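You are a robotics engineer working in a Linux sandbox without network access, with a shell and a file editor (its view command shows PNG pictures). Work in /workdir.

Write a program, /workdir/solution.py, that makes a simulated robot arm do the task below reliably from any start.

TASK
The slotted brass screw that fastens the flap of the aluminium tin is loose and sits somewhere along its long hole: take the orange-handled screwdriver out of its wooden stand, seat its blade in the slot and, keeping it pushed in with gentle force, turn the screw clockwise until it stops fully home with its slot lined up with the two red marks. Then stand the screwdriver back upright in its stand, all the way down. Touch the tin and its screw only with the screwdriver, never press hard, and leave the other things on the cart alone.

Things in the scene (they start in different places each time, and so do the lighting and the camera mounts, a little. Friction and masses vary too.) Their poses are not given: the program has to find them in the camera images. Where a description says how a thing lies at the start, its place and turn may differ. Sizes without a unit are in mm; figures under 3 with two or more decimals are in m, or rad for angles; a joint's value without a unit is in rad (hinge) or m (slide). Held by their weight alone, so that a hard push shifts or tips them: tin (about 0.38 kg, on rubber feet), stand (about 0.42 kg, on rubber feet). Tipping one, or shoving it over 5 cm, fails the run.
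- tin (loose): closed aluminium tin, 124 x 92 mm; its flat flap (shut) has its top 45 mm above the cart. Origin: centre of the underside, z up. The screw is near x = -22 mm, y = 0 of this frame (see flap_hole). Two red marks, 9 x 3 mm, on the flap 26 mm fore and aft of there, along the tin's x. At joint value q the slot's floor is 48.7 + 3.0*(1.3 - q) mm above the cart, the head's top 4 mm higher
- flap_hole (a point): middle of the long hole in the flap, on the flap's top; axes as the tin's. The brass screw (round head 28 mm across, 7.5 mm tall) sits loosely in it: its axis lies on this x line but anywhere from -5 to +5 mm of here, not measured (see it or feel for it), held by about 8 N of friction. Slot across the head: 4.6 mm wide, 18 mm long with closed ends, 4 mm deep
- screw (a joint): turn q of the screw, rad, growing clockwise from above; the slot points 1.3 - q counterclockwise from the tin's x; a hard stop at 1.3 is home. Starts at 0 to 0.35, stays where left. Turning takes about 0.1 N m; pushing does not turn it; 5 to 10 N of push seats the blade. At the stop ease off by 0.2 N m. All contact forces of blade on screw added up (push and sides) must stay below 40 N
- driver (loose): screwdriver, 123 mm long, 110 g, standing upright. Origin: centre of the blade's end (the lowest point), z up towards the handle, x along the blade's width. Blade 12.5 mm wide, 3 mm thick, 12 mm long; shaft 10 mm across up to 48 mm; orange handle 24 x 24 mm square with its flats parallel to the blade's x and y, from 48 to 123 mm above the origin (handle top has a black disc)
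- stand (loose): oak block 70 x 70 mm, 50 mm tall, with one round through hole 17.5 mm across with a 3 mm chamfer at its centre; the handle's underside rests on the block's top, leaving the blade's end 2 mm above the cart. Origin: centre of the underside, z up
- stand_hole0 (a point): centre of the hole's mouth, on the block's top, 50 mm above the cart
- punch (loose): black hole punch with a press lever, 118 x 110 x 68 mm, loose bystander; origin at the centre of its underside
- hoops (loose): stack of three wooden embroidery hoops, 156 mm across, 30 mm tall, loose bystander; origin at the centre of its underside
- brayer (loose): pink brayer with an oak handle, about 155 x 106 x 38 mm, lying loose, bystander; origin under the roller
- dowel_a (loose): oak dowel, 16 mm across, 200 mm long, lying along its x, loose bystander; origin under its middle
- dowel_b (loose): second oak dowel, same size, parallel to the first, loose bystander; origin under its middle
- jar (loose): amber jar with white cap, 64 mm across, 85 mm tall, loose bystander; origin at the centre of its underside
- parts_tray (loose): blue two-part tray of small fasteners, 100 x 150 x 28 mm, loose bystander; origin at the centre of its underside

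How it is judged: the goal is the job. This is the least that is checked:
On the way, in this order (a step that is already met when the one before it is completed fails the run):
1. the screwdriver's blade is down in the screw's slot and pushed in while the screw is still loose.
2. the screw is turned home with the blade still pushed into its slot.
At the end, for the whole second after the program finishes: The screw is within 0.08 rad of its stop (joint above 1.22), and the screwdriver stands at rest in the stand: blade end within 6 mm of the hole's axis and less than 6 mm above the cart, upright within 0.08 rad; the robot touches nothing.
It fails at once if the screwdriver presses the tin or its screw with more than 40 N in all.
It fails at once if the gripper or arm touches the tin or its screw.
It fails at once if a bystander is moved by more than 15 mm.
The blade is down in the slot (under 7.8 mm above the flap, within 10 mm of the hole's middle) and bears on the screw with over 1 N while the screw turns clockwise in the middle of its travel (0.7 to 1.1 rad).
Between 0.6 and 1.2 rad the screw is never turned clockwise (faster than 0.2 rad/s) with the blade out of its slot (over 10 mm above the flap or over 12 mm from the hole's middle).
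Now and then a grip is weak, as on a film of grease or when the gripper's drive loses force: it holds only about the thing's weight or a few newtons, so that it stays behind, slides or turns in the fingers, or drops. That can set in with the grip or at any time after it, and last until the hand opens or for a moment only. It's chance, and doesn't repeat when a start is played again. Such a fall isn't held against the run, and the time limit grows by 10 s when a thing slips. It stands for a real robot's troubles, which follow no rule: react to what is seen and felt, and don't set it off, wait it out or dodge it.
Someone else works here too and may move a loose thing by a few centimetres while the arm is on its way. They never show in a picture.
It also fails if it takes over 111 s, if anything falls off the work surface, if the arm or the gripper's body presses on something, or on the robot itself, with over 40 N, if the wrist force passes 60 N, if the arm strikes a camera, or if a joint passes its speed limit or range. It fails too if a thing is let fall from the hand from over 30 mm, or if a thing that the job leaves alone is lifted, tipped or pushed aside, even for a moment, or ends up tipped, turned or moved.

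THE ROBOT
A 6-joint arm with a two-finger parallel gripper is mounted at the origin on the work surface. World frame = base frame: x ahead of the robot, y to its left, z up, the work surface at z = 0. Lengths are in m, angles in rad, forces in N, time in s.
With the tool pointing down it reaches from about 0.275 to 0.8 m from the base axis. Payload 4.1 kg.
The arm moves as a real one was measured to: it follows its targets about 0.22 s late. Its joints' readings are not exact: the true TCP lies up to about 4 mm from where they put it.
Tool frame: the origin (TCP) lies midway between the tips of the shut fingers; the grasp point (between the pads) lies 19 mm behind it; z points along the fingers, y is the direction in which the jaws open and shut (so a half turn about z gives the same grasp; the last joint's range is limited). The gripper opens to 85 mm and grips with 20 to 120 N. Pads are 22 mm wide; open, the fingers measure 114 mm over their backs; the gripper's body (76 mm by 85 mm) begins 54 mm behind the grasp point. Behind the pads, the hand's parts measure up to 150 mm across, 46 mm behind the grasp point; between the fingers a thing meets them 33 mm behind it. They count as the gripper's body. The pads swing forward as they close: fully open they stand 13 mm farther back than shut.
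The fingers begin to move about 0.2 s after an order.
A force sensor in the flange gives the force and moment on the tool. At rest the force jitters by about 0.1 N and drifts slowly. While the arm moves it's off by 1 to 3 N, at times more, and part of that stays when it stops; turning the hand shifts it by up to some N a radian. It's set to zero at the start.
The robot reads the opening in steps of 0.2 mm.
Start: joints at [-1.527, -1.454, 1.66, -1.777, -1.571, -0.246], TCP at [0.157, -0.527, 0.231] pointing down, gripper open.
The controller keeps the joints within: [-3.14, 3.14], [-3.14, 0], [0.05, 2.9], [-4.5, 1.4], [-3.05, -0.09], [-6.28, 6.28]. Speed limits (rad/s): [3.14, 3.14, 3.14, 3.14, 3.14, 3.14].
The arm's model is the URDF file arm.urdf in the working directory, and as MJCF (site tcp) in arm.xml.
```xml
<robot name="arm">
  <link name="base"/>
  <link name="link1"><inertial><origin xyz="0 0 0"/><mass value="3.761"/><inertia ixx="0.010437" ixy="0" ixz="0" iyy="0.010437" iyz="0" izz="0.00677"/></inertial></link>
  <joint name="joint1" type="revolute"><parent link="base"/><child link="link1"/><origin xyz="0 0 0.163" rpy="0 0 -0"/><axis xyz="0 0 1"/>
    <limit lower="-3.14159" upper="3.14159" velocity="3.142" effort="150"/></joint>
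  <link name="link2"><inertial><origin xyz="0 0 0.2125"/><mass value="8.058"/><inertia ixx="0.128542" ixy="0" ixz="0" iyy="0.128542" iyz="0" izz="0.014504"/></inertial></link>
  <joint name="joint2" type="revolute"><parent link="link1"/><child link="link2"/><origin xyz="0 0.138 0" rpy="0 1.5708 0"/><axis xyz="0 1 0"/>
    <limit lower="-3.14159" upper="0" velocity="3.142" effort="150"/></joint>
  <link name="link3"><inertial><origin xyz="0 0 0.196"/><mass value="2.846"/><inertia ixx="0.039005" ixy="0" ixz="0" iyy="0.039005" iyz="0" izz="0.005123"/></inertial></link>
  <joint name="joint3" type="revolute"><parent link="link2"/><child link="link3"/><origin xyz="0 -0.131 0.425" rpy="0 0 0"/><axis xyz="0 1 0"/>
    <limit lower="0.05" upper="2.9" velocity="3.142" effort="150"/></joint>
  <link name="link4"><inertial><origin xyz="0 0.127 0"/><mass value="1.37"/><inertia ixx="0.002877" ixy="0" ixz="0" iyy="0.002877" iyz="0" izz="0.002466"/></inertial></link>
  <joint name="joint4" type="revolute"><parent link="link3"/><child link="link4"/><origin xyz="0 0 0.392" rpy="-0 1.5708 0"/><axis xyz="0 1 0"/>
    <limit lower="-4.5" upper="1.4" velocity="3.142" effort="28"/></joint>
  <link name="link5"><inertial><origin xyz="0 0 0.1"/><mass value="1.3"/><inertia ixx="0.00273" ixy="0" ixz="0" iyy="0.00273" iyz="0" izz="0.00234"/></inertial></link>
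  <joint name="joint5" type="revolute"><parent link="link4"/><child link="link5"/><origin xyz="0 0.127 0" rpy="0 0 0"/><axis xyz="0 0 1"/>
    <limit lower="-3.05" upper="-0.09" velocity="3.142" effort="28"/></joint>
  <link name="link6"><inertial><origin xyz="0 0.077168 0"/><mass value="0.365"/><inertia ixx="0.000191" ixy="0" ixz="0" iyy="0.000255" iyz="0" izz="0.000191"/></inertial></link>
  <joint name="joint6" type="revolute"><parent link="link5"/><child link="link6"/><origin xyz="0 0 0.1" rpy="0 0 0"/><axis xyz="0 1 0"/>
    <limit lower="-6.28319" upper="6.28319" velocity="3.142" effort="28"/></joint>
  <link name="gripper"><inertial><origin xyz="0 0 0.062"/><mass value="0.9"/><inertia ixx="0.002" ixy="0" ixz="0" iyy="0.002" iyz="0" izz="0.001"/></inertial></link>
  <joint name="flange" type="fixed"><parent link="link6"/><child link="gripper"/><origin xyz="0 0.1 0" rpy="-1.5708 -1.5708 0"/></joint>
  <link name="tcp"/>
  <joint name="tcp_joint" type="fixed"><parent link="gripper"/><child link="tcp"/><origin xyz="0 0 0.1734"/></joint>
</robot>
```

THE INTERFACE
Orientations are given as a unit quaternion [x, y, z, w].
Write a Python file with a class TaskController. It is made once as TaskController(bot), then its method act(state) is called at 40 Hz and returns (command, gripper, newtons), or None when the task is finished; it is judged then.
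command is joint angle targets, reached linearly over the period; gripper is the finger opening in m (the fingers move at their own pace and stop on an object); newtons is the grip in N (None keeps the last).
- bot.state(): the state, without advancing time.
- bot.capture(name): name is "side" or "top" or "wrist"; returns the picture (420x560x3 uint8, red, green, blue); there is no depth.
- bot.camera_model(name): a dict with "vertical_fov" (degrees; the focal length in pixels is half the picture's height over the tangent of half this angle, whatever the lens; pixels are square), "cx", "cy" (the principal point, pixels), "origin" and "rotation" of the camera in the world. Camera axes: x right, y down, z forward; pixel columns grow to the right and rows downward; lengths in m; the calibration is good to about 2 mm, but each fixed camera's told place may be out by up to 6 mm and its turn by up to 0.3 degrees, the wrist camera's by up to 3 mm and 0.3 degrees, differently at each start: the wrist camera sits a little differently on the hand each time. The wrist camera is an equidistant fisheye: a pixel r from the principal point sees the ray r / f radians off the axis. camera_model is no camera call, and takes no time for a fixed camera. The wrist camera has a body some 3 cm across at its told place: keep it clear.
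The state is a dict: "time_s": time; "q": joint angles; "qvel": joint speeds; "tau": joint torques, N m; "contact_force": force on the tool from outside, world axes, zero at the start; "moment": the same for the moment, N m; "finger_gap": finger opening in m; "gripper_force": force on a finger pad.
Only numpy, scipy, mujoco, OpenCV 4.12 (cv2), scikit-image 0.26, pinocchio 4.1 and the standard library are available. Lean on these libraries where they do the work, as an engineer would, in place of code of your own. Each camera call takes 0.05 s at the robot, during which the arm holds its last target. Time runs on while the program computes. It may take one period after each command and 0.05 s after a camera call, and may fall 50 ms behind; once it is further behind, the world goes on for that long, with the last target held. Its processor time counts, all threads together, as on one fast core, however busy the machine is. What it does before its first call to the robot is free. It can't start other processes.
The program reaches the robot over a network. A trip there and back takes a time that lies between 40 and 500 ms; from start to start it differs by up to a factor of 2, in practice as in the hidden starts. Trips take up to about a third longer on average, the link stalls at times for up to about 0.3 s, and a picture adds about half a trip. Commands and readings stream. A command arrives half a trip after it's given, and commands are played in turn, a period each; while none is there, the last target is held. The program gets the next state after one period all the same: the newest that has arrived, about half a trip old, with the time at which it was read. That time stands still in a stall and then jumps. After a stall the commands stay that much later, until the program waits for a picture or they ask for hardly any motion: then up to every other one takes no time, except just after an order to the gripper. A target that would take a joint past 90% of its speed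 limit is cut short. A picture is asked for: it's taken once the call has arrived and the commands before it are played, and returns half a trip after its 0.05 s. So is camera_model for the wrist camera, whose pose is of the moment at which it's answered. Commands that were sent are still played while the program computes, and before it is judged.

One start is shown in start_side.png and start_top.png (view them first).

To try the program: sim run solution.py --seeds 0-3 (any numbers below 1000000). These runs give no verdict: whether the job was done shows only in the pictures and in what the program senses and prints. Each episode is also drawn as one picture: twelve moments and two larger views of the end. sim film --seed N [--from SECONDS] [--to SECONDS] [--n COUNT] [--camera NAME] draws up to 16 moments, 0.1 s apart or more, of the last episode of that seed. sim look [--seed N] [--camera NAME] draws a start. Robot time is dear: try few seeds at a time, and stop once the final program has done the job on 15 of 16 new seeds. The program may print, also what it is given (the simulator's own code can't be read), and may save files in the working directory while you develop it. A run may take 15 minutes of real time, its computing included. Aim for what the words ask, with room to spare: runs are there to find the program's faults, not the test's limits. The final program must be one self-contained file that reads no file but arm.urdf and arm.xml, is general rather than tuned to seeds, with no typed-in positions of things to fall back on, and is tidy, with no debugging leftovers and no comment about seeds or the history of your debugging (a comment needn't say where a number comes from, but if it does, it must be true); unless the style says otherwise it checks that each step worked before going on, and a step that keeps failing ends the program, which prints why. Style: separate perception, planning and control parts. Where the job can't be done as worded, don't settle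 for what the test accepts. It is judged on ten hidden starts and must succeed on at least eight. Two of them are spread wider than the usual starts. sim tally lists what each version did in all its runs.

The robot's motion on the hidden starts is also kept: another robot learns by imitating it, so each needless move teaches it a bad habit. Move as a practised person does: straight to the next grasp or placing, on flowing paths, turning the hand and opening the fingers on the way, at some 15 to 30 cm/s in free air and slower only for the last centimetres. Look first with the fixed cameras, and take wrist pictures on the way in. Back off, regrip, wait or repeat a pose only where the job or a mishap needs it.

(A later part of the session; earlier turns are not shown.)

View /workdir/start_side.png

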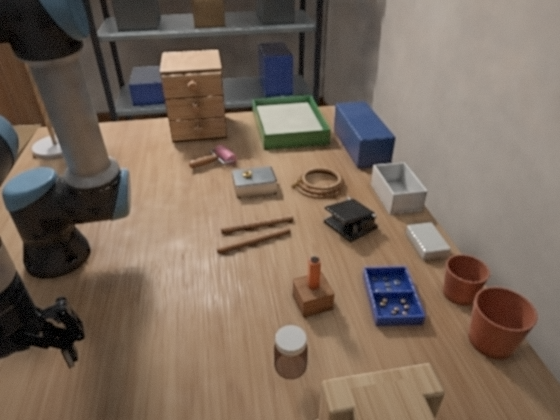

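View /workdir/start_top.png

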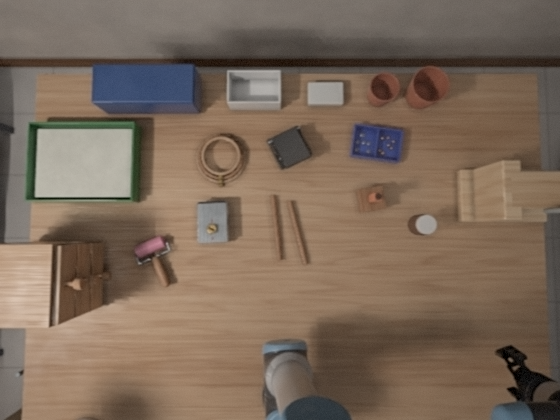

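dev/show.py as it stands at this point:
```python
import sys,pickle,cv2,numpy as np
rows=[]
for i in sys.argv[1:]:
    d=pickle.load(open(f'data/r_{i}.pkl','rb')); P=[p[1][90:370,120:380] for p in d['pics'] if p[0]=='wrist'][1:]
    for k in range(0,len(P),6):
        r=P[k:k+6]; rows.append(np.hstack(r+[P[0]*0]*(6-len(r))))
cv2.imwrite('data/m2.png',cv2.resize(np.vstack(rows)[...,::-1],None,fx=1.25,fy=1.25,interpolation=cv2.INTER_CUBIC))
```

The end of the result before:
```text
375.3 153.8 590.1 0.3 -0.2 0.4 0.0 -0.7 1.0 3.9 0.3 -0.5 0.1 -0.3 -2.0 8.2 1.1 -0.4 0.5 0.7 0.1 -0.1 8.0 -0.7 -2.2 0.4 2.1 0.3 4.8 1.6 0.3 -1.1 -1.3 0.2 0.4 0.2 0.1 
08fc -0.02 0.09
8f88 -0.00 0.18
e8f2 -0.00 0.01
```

```bash
cd /workdir && md5sum solution.py && sim run solution.py --seeds 108-111 | tee -a data/final.txt
```

```text
2b55d0cfeeb74a3ece068c1711f18091  solution.py
seed 108: ran (28.67 s)
  peaks (forces smoothed over 0.04 s; joint_speed as a share of its limit): {'wrist_N': 11.05, 'joint_speed': 0.2}; upsets: ['tin was moved 27 mm at 9.1 s']
  printed:
    drive_screw: the grip went weak
    The grip is slipping: taking it anew.
    The screw is home and the screwdriver is back in its stand.
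seed 109: ran (25.84 s)
  peaks (forces smoothed over 0.04 s; joint_speed as a share of its limit): {'wrist_N': 11.08, 'joint_speed': 0.31}
  printed:
    The screw is home and the screwdriver is back in its stand.
seed 110: ran (26.67 s)
  peaks (forces smoothed over 0.04 s; joint_speed as a share of its limit): {'wrist_N': 13.82, 'joint_speed': 0.6}
  printed:
    drive_screw: the grip went weak
    The screw is home and the screwdriver is back in its stand.
seed 111: ran (23.42 s)
  peaks (forces smoothed over 0.04 s; joint_speed as a share of its limit): {'wrist_N': 12.38, 'joint_speed': 0.33}
  printed:
    The screw is home and the screwdriver is back in its stand.
seed 108 drawn, picture: /workdir/pics/film_70_108.png
seed 109 drawn, picture: /workdir/pics/film_70_109.png
seed 110 drawn, picture: /workdir/pics/film_70_110.png
seed 111 drawn, picture: /workdir/pics/film_70_111.png
4 run
```

```bash
cd /workdir && sim run solution.py --seeds 112-115 | tee -a data/final.txt; cat > dev/ends.py <<'E'
import sys,glob,cv2,numpy as np
ims=[]
for s in sys.argv[1:]:
    f=sorted(glob.glob(f'pics/film_*_{s}.png'))[-1]; im=cv2.imread(f)[675:]
    im=np.hstack([im[:330,:600],im[100:430,750:1100]]); cv2.putText(im,s,(10,60),0,1.2,(0,255,255),2); ims.append(im)
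cv2.imwrite('data/m2.png',np.vstack([np.hstack(ims[k:k+2]) for k in range(0,len(ims),2)]))
E
python3 dev/ends.py 108 109 110 111 112 113 114 115
```

View /workdir/data/m2.png

```text
seed 112: ran (23.79 s)
  peaks (forces smoothed over 0.04 s; joint_speed as a share of its limit): {'wrist_N': 11.01, 'joint_speed': 0.25}
  printed:
    The screw is home and the screwdriver is back in its stand.
seed 113: ran (26.81 s)
  peaks (forces smoothed over 0.04 s; joint_speed as a share of its limit): {'wrist_N': 13.88, 'joint_speed': 0.32}
  printed:
    The screw is home and the screwdriver is back in its stand.
seed 114: ran (35.98 s)
  peaks (forces smoothed over 0.04 s; joint_speed as a share of its limit): {'wrist_N': 12.3, 'joint_speed': 0.45}
  printed:
    take_driver: the grip went weak
    The screw is home and the screwdriver is back in its stand.
seed 115: ran (26.01 s)
  peaks (forces smoothed over 0.04 s; joint_speed as a share of its limit): {'wrist_N': 11.63, 'joint_speed': 0.52}
  printed:
    The screw is home and the screwdriver is back in its stand.
seed 112 drawn, picture: /workdir/pics/film_74_112.png
seed 113 drawn, picture: /workdir/pics/film_74_113.png
seed 114 drawn, picture: /workdir/pics/film_74_114.png
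seed 115 drawn, picture: /workdir/pics/film_74_115.png
4 run
```

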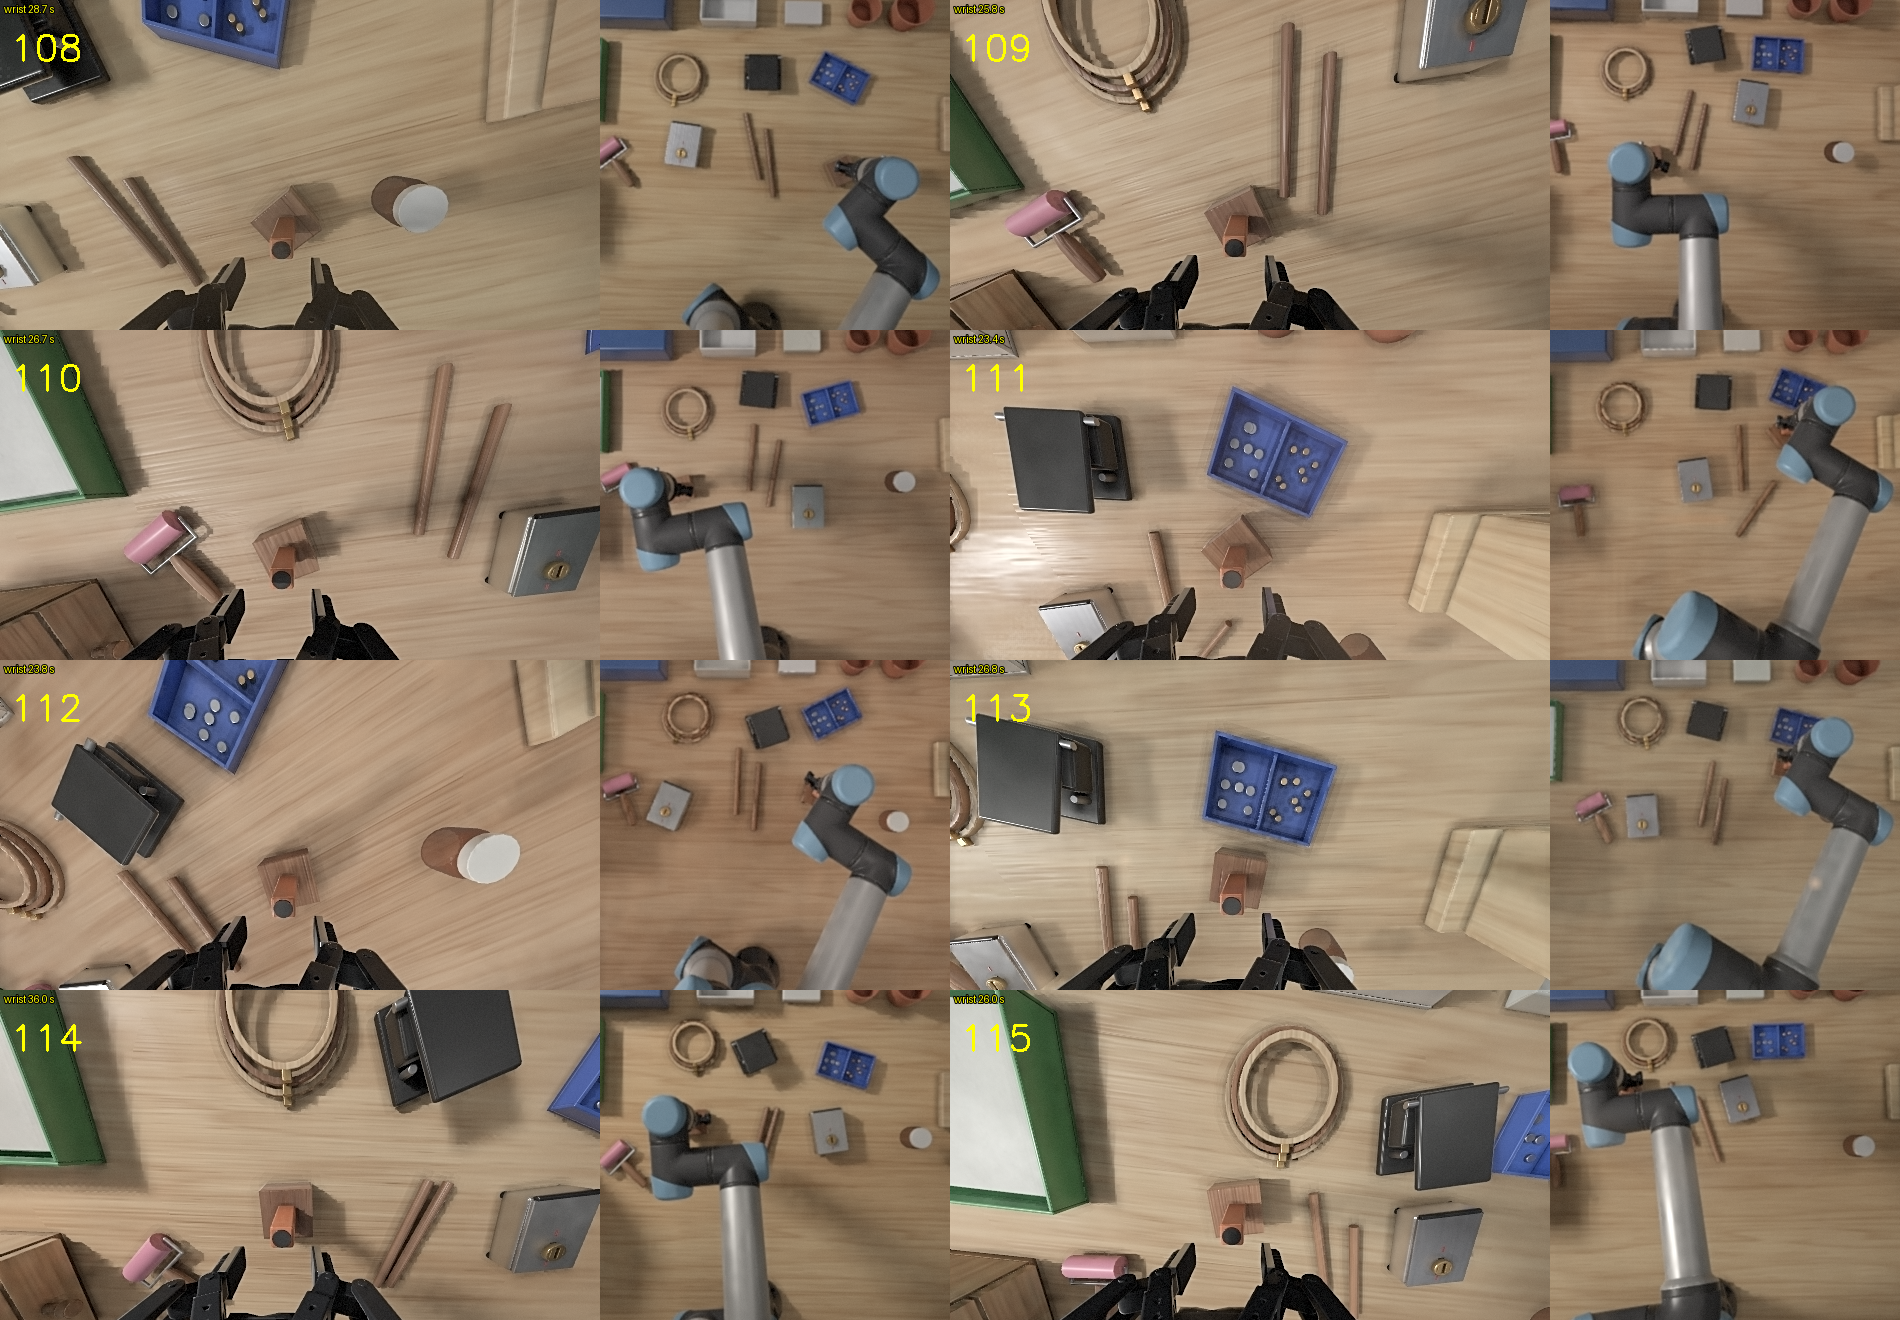

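```bash
cd /workdir && sim run solution.py --seeds 116-119 | tee -a data/final.txt
```

View /workdir/pics/film_70_111.png

```text
seed 116: ran (26.07 s)
  peaks (forces smoothed over 0.04 s; joint_speed as a share of its limit): {'wrist_N': 14.01, 'joint_speed': 0.43}
  printed:
    The screw is home and the screwdriver is back in its stand.
seed 117: ran (24.38 s)
  peaks (forces smoothed over 0.04 s; joint_speed as a share of its limit): {'wrist_N': 9.94, 'joint_speed': 0.58}; upsets: ['tin was moved 29 mm at 7.9 s']
  printed:
    The screw is home and the screwdriver is back in its stand.
seed 118: ran (23.62 s)
  peaks (forces smoothed over 0.04 s; joint_speed as a share of its limit): {'wrist_N': 11.29, 'joint_speed': 0.44}; upsets: ['tin was moved 15 mm at 2.9 s']
  printed:
    The screw is home and the screwdriver is back in its stand.
seed 119: ran (48.82 s, 0.21 s of it while the program computed)
  peaks (forces smoothed over 0.04 s; joint_speed as a share of its limit): {'wrist_N': 10.0, 'joint_speed': 0.51}; upsets: ['tin was moved 27 mm at 8.0 s']
  printed:
    drive_screw: the screwdriver has slipped in the fingers
    The screw is home and the screwdriver is back in its stand.
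seed 116 drawn, picture: /workdir/pics/film_78_116.png
seed 117 drawn, picture: /workdir/pics/film_78_117.png
seed 118 drawn, picture: /workdir/pics/film_78_118.png
seed 119 drawn, picture: /workdir/pics/film_78_119.png
4 run
```

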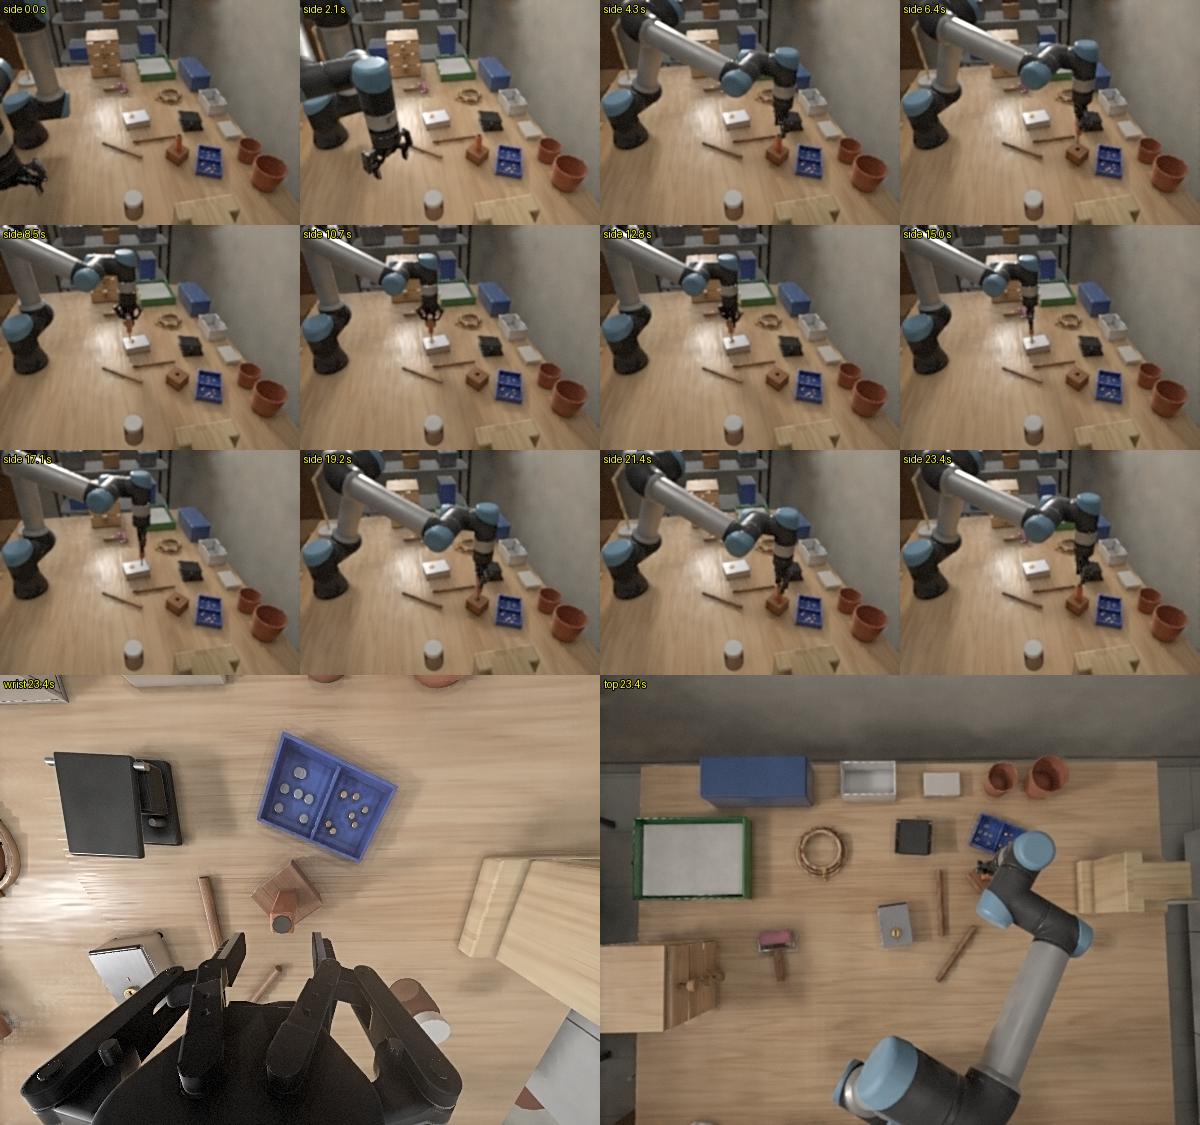

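```bash
cd /workdir && sim run solution.py --seeds 120-123 | tee -a data/final.txt; python3 dev/ends.py 116 117 118 119 120 121 122 123
```

View /workdir/data/m2.png

View /workdir/pics/film_78_119.png

```text
seed 120: ran (23.47 s)
  peaks (forces smoothed over 0.04 s; joint_speed as a share of its limit): {'wrist_N': 8.74, 'joint_speed': 0.38}
  printed:
    The screw is home and the screwdriver is back in its stand.
seed 121: ran (22.84 s)
  peaks (forces smoothed over 0.04 s; joint_speed as a share of its limit): {'wrist_N': 10.85, 'joint_speed': 0.18}; upsets: ['tin was moved 15 mm at 7.5 s']
  printed:
    The screw is home and the screwdriver is back in its stand.
seed 122: ran (24.07 s)
  peaks (forces smoothed over 0.04 s; joint_speed as a share of its limit): {'wrist_N': 10.26, 'joint_speed': 0.19}; upsets: ['tin was moved 25 mm at 8.2 s']
  printed:
    The screw is home and the screwdriver is back in its stand.
seed 123: ran (22.62 s)
  peaks (forces smoothed over 0.04 s; joint_speed as a share of its limit): {'wrist_N': 13.03, 'joint_speed': 0.58}; upsets: ['tin was moved 18 mm at 2.6 s']
  printed:
    The screw is home and the screwdriver is back in its stand.
seed 120 drawn, picture: /workdir/pics/film_82_120.png
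seed 121 drawn, picture: /workdir/pics/film_82_121.png
seed 122 drawn, picture: /workdir/pics/film_82_122.png
seed 123 drawn, picture: /workdir/pics/film_82_123.png
4 run
```

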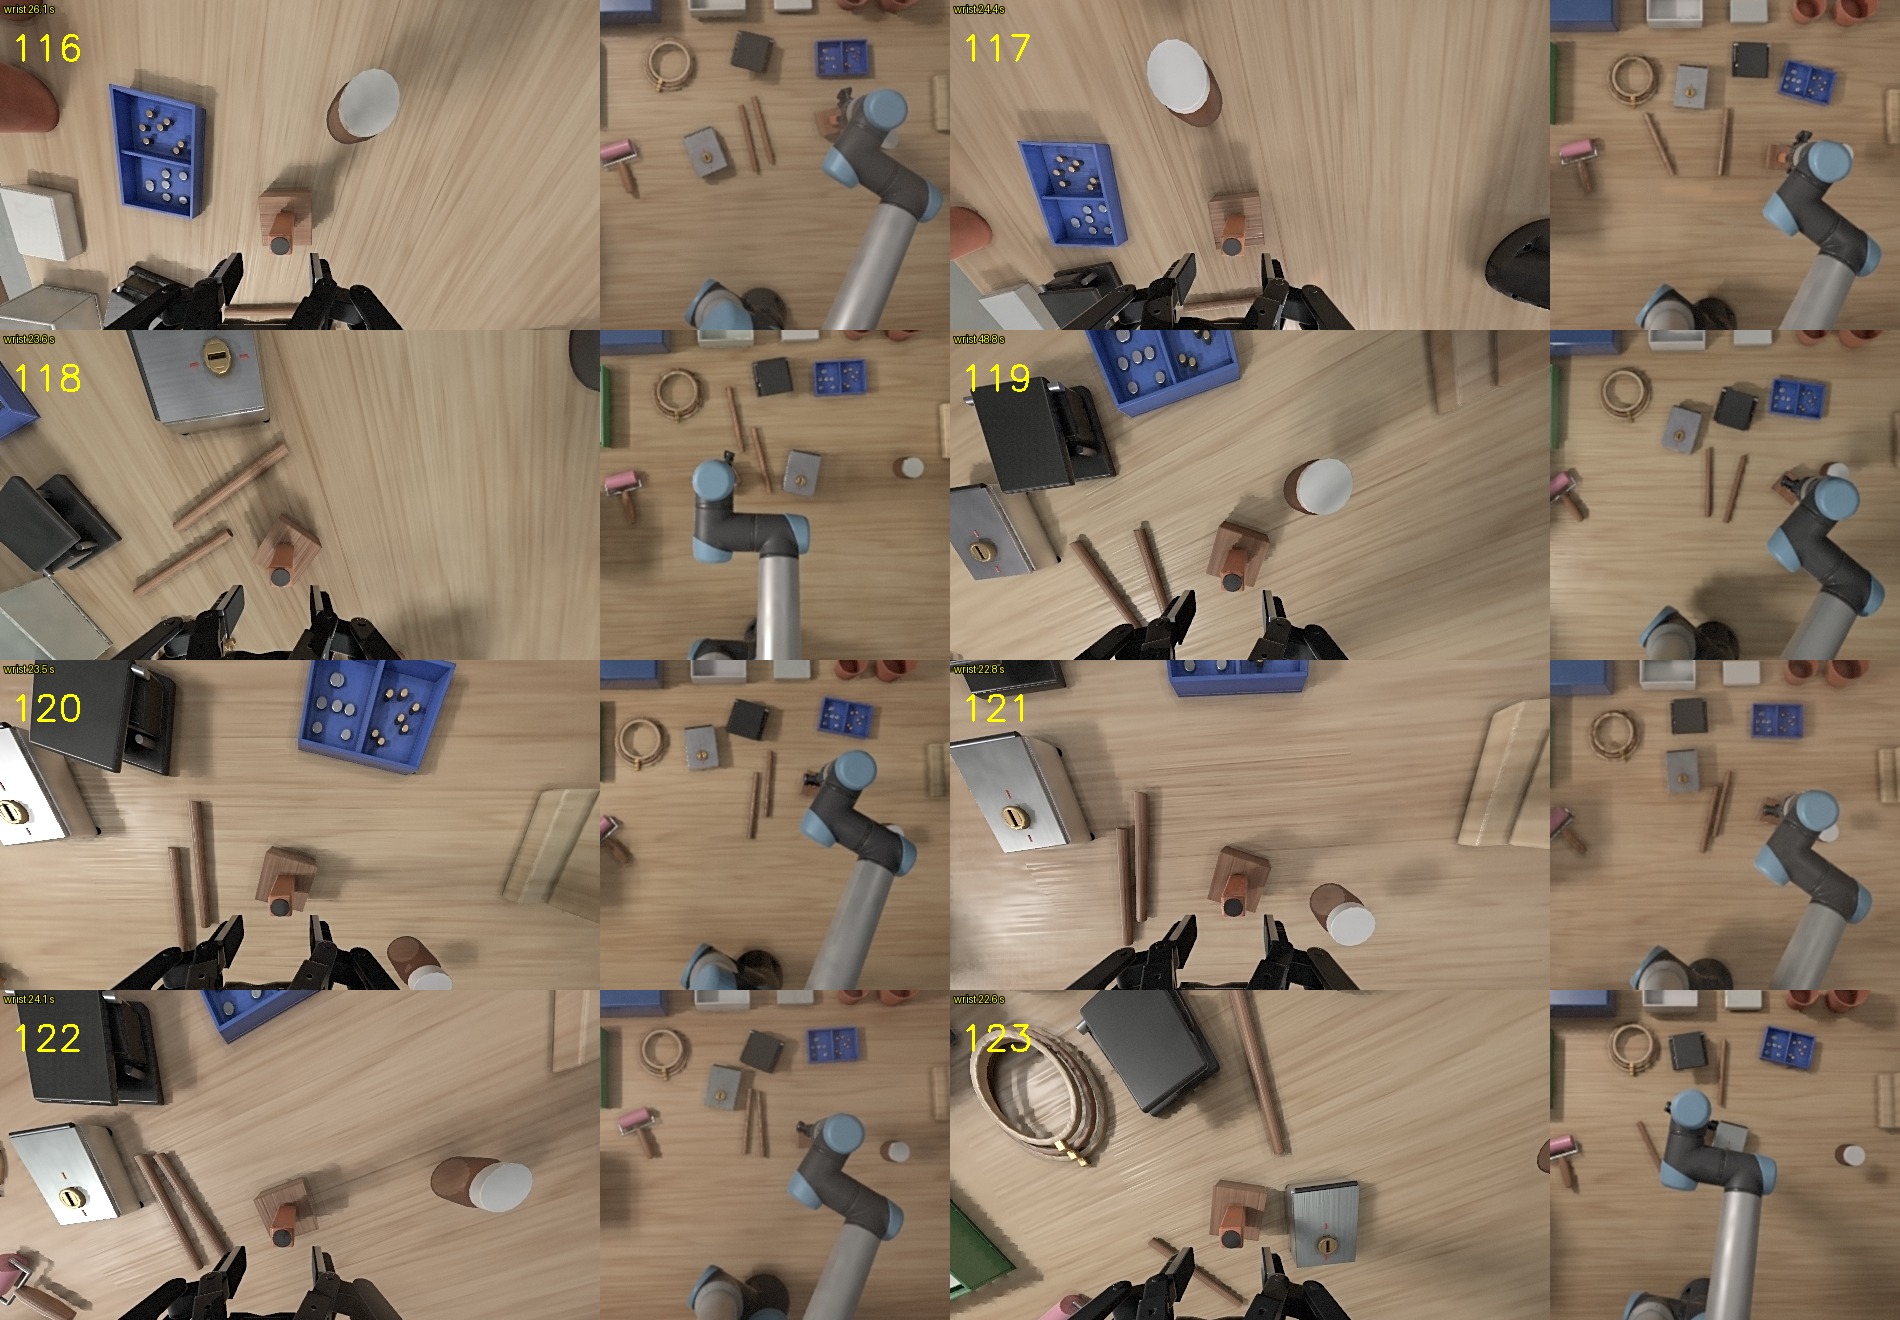

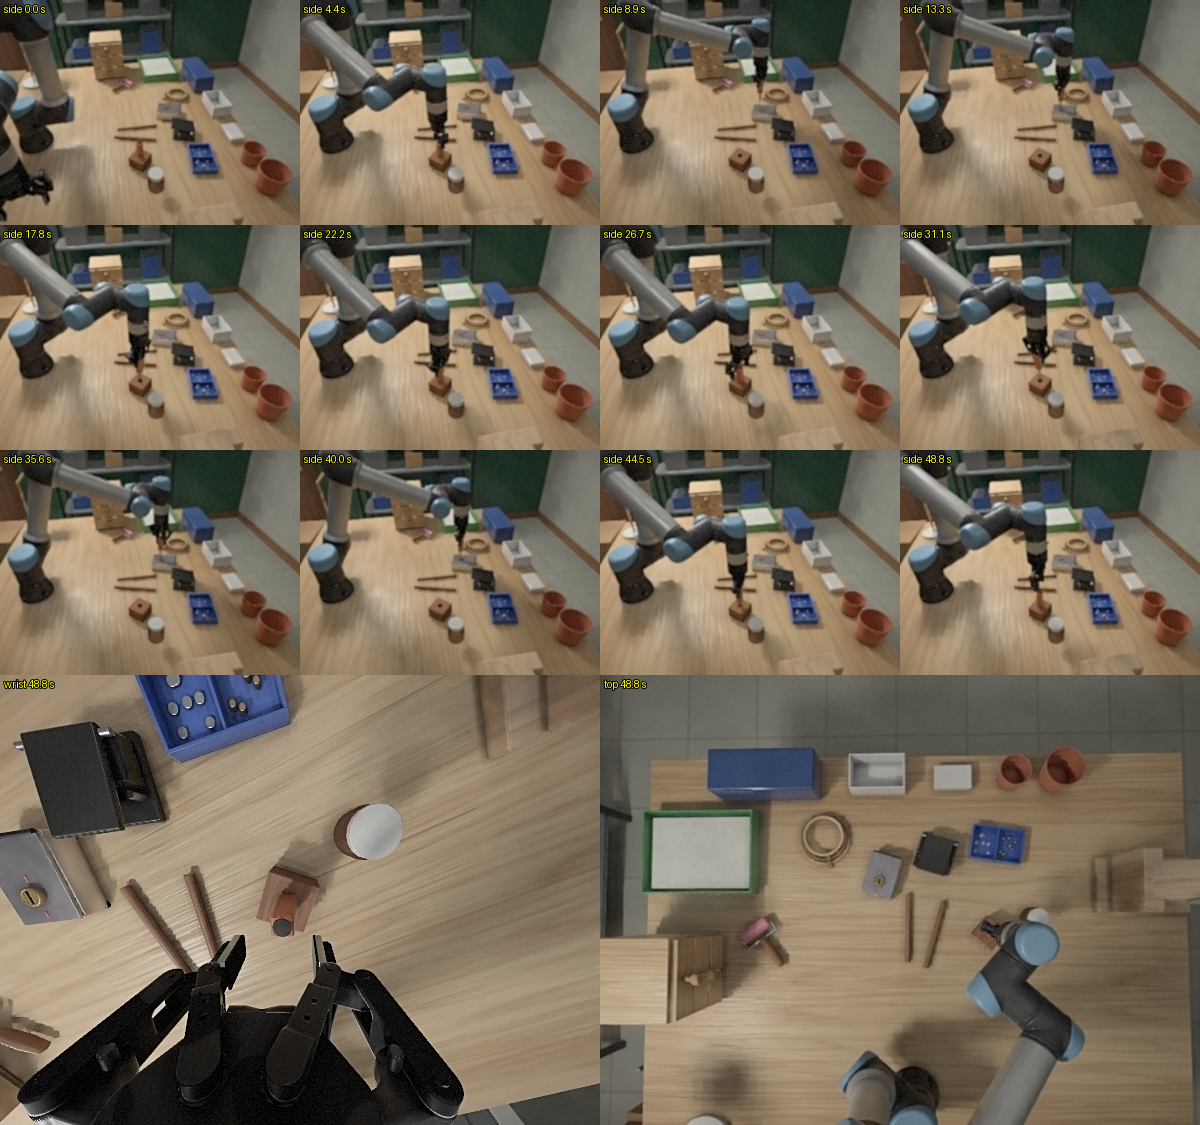

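```bash
cd /workdir && md5sum solution.py; sim tally | tail -25; grep -n -i -E 'seed|debug|# DEV|open\(' solution.py; grep -n 'print(' solution.py; awk 'length>100' solution.py | wc -l
```

```text
2b55d0cfeeb74a3ece068c1711f18091  solution.py
versions 1-6: 30 runs
version 7, dev/run.py: 4 runs, on seeds 12-15; peak wrist force 17 N, highest fall 1 mm, largest shift of a thing to be left alone 0 mm
version 8, dev/run.py: 4 runs, on seeds 16-19; peak wrist force 19 N, highest fall 25 mm, largest shift of a thing to be left alone 0 mm
version 9, dev/run.py: 2 runs, on seeds 0-1; peak wrist force 1 N, highest fall 0 mm, largest shift of a thing to be left alone 0 mm
version 10, dev/run.py: 4 runs, on seeds 20-23; peak wrist force 22 N, highest fall 0 mm, largest shift of a thing to be left alone 0 mm
version 11, dev/run.py: 4 runs, on seeds 24-27; peak wrist force 63 N, highest fall 114 mm, largest shift of a thing to be left alone 8 mm
version 12, dev/run.py: 4 runs, on seeds 24-27; peak wrist force 21 N, highest fall 106 mm, largest shift of a thing to be left alone 1 mm
version 13, dev/run.py: 1 runs, on seeds 26; peak wrist force 13 N, highest fall 0 mm, largest shift of a thing to be left alone 0 mm
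version 14, dev/run.py: 2 runs, on seeds 28-29; peak wrist force 22 N, highest fall 0 mm, largest shift of a thing to be left alone 0 mm
version 15, dev/run.py: 2 runs, on seeds 30-31; peak wrist force 18 N, highest fall 0 mm, largest shift of a thing to be left alone 0 mm
version 16, solution.py: 8 runs, on seeds 100-107; peak wrist force 29 N, highest fall 0 mm, largest shift of a thing to be left alone 0 mm
version 17, dev/run.py: 1 runs, on seeds 104; peak wrist force 29 N, highest fall 0 mm, largest shift of a thing to be left alone 0 mm
version 18, solution.py as it stands: 16 runs, on seeds 108-123; peak wrist force 14 N, highest fall 0 mm, largest shift of a thing to be left alone 0 mm
1002:                print(f"{step.__name__}: {setback}")
1012:        print("The screw is home and the screwdriver is back in its stand.")
1166:        print("The grip is slipping: taking it anew.")
1377:            print(f"Giving up: {failure}")
0
```

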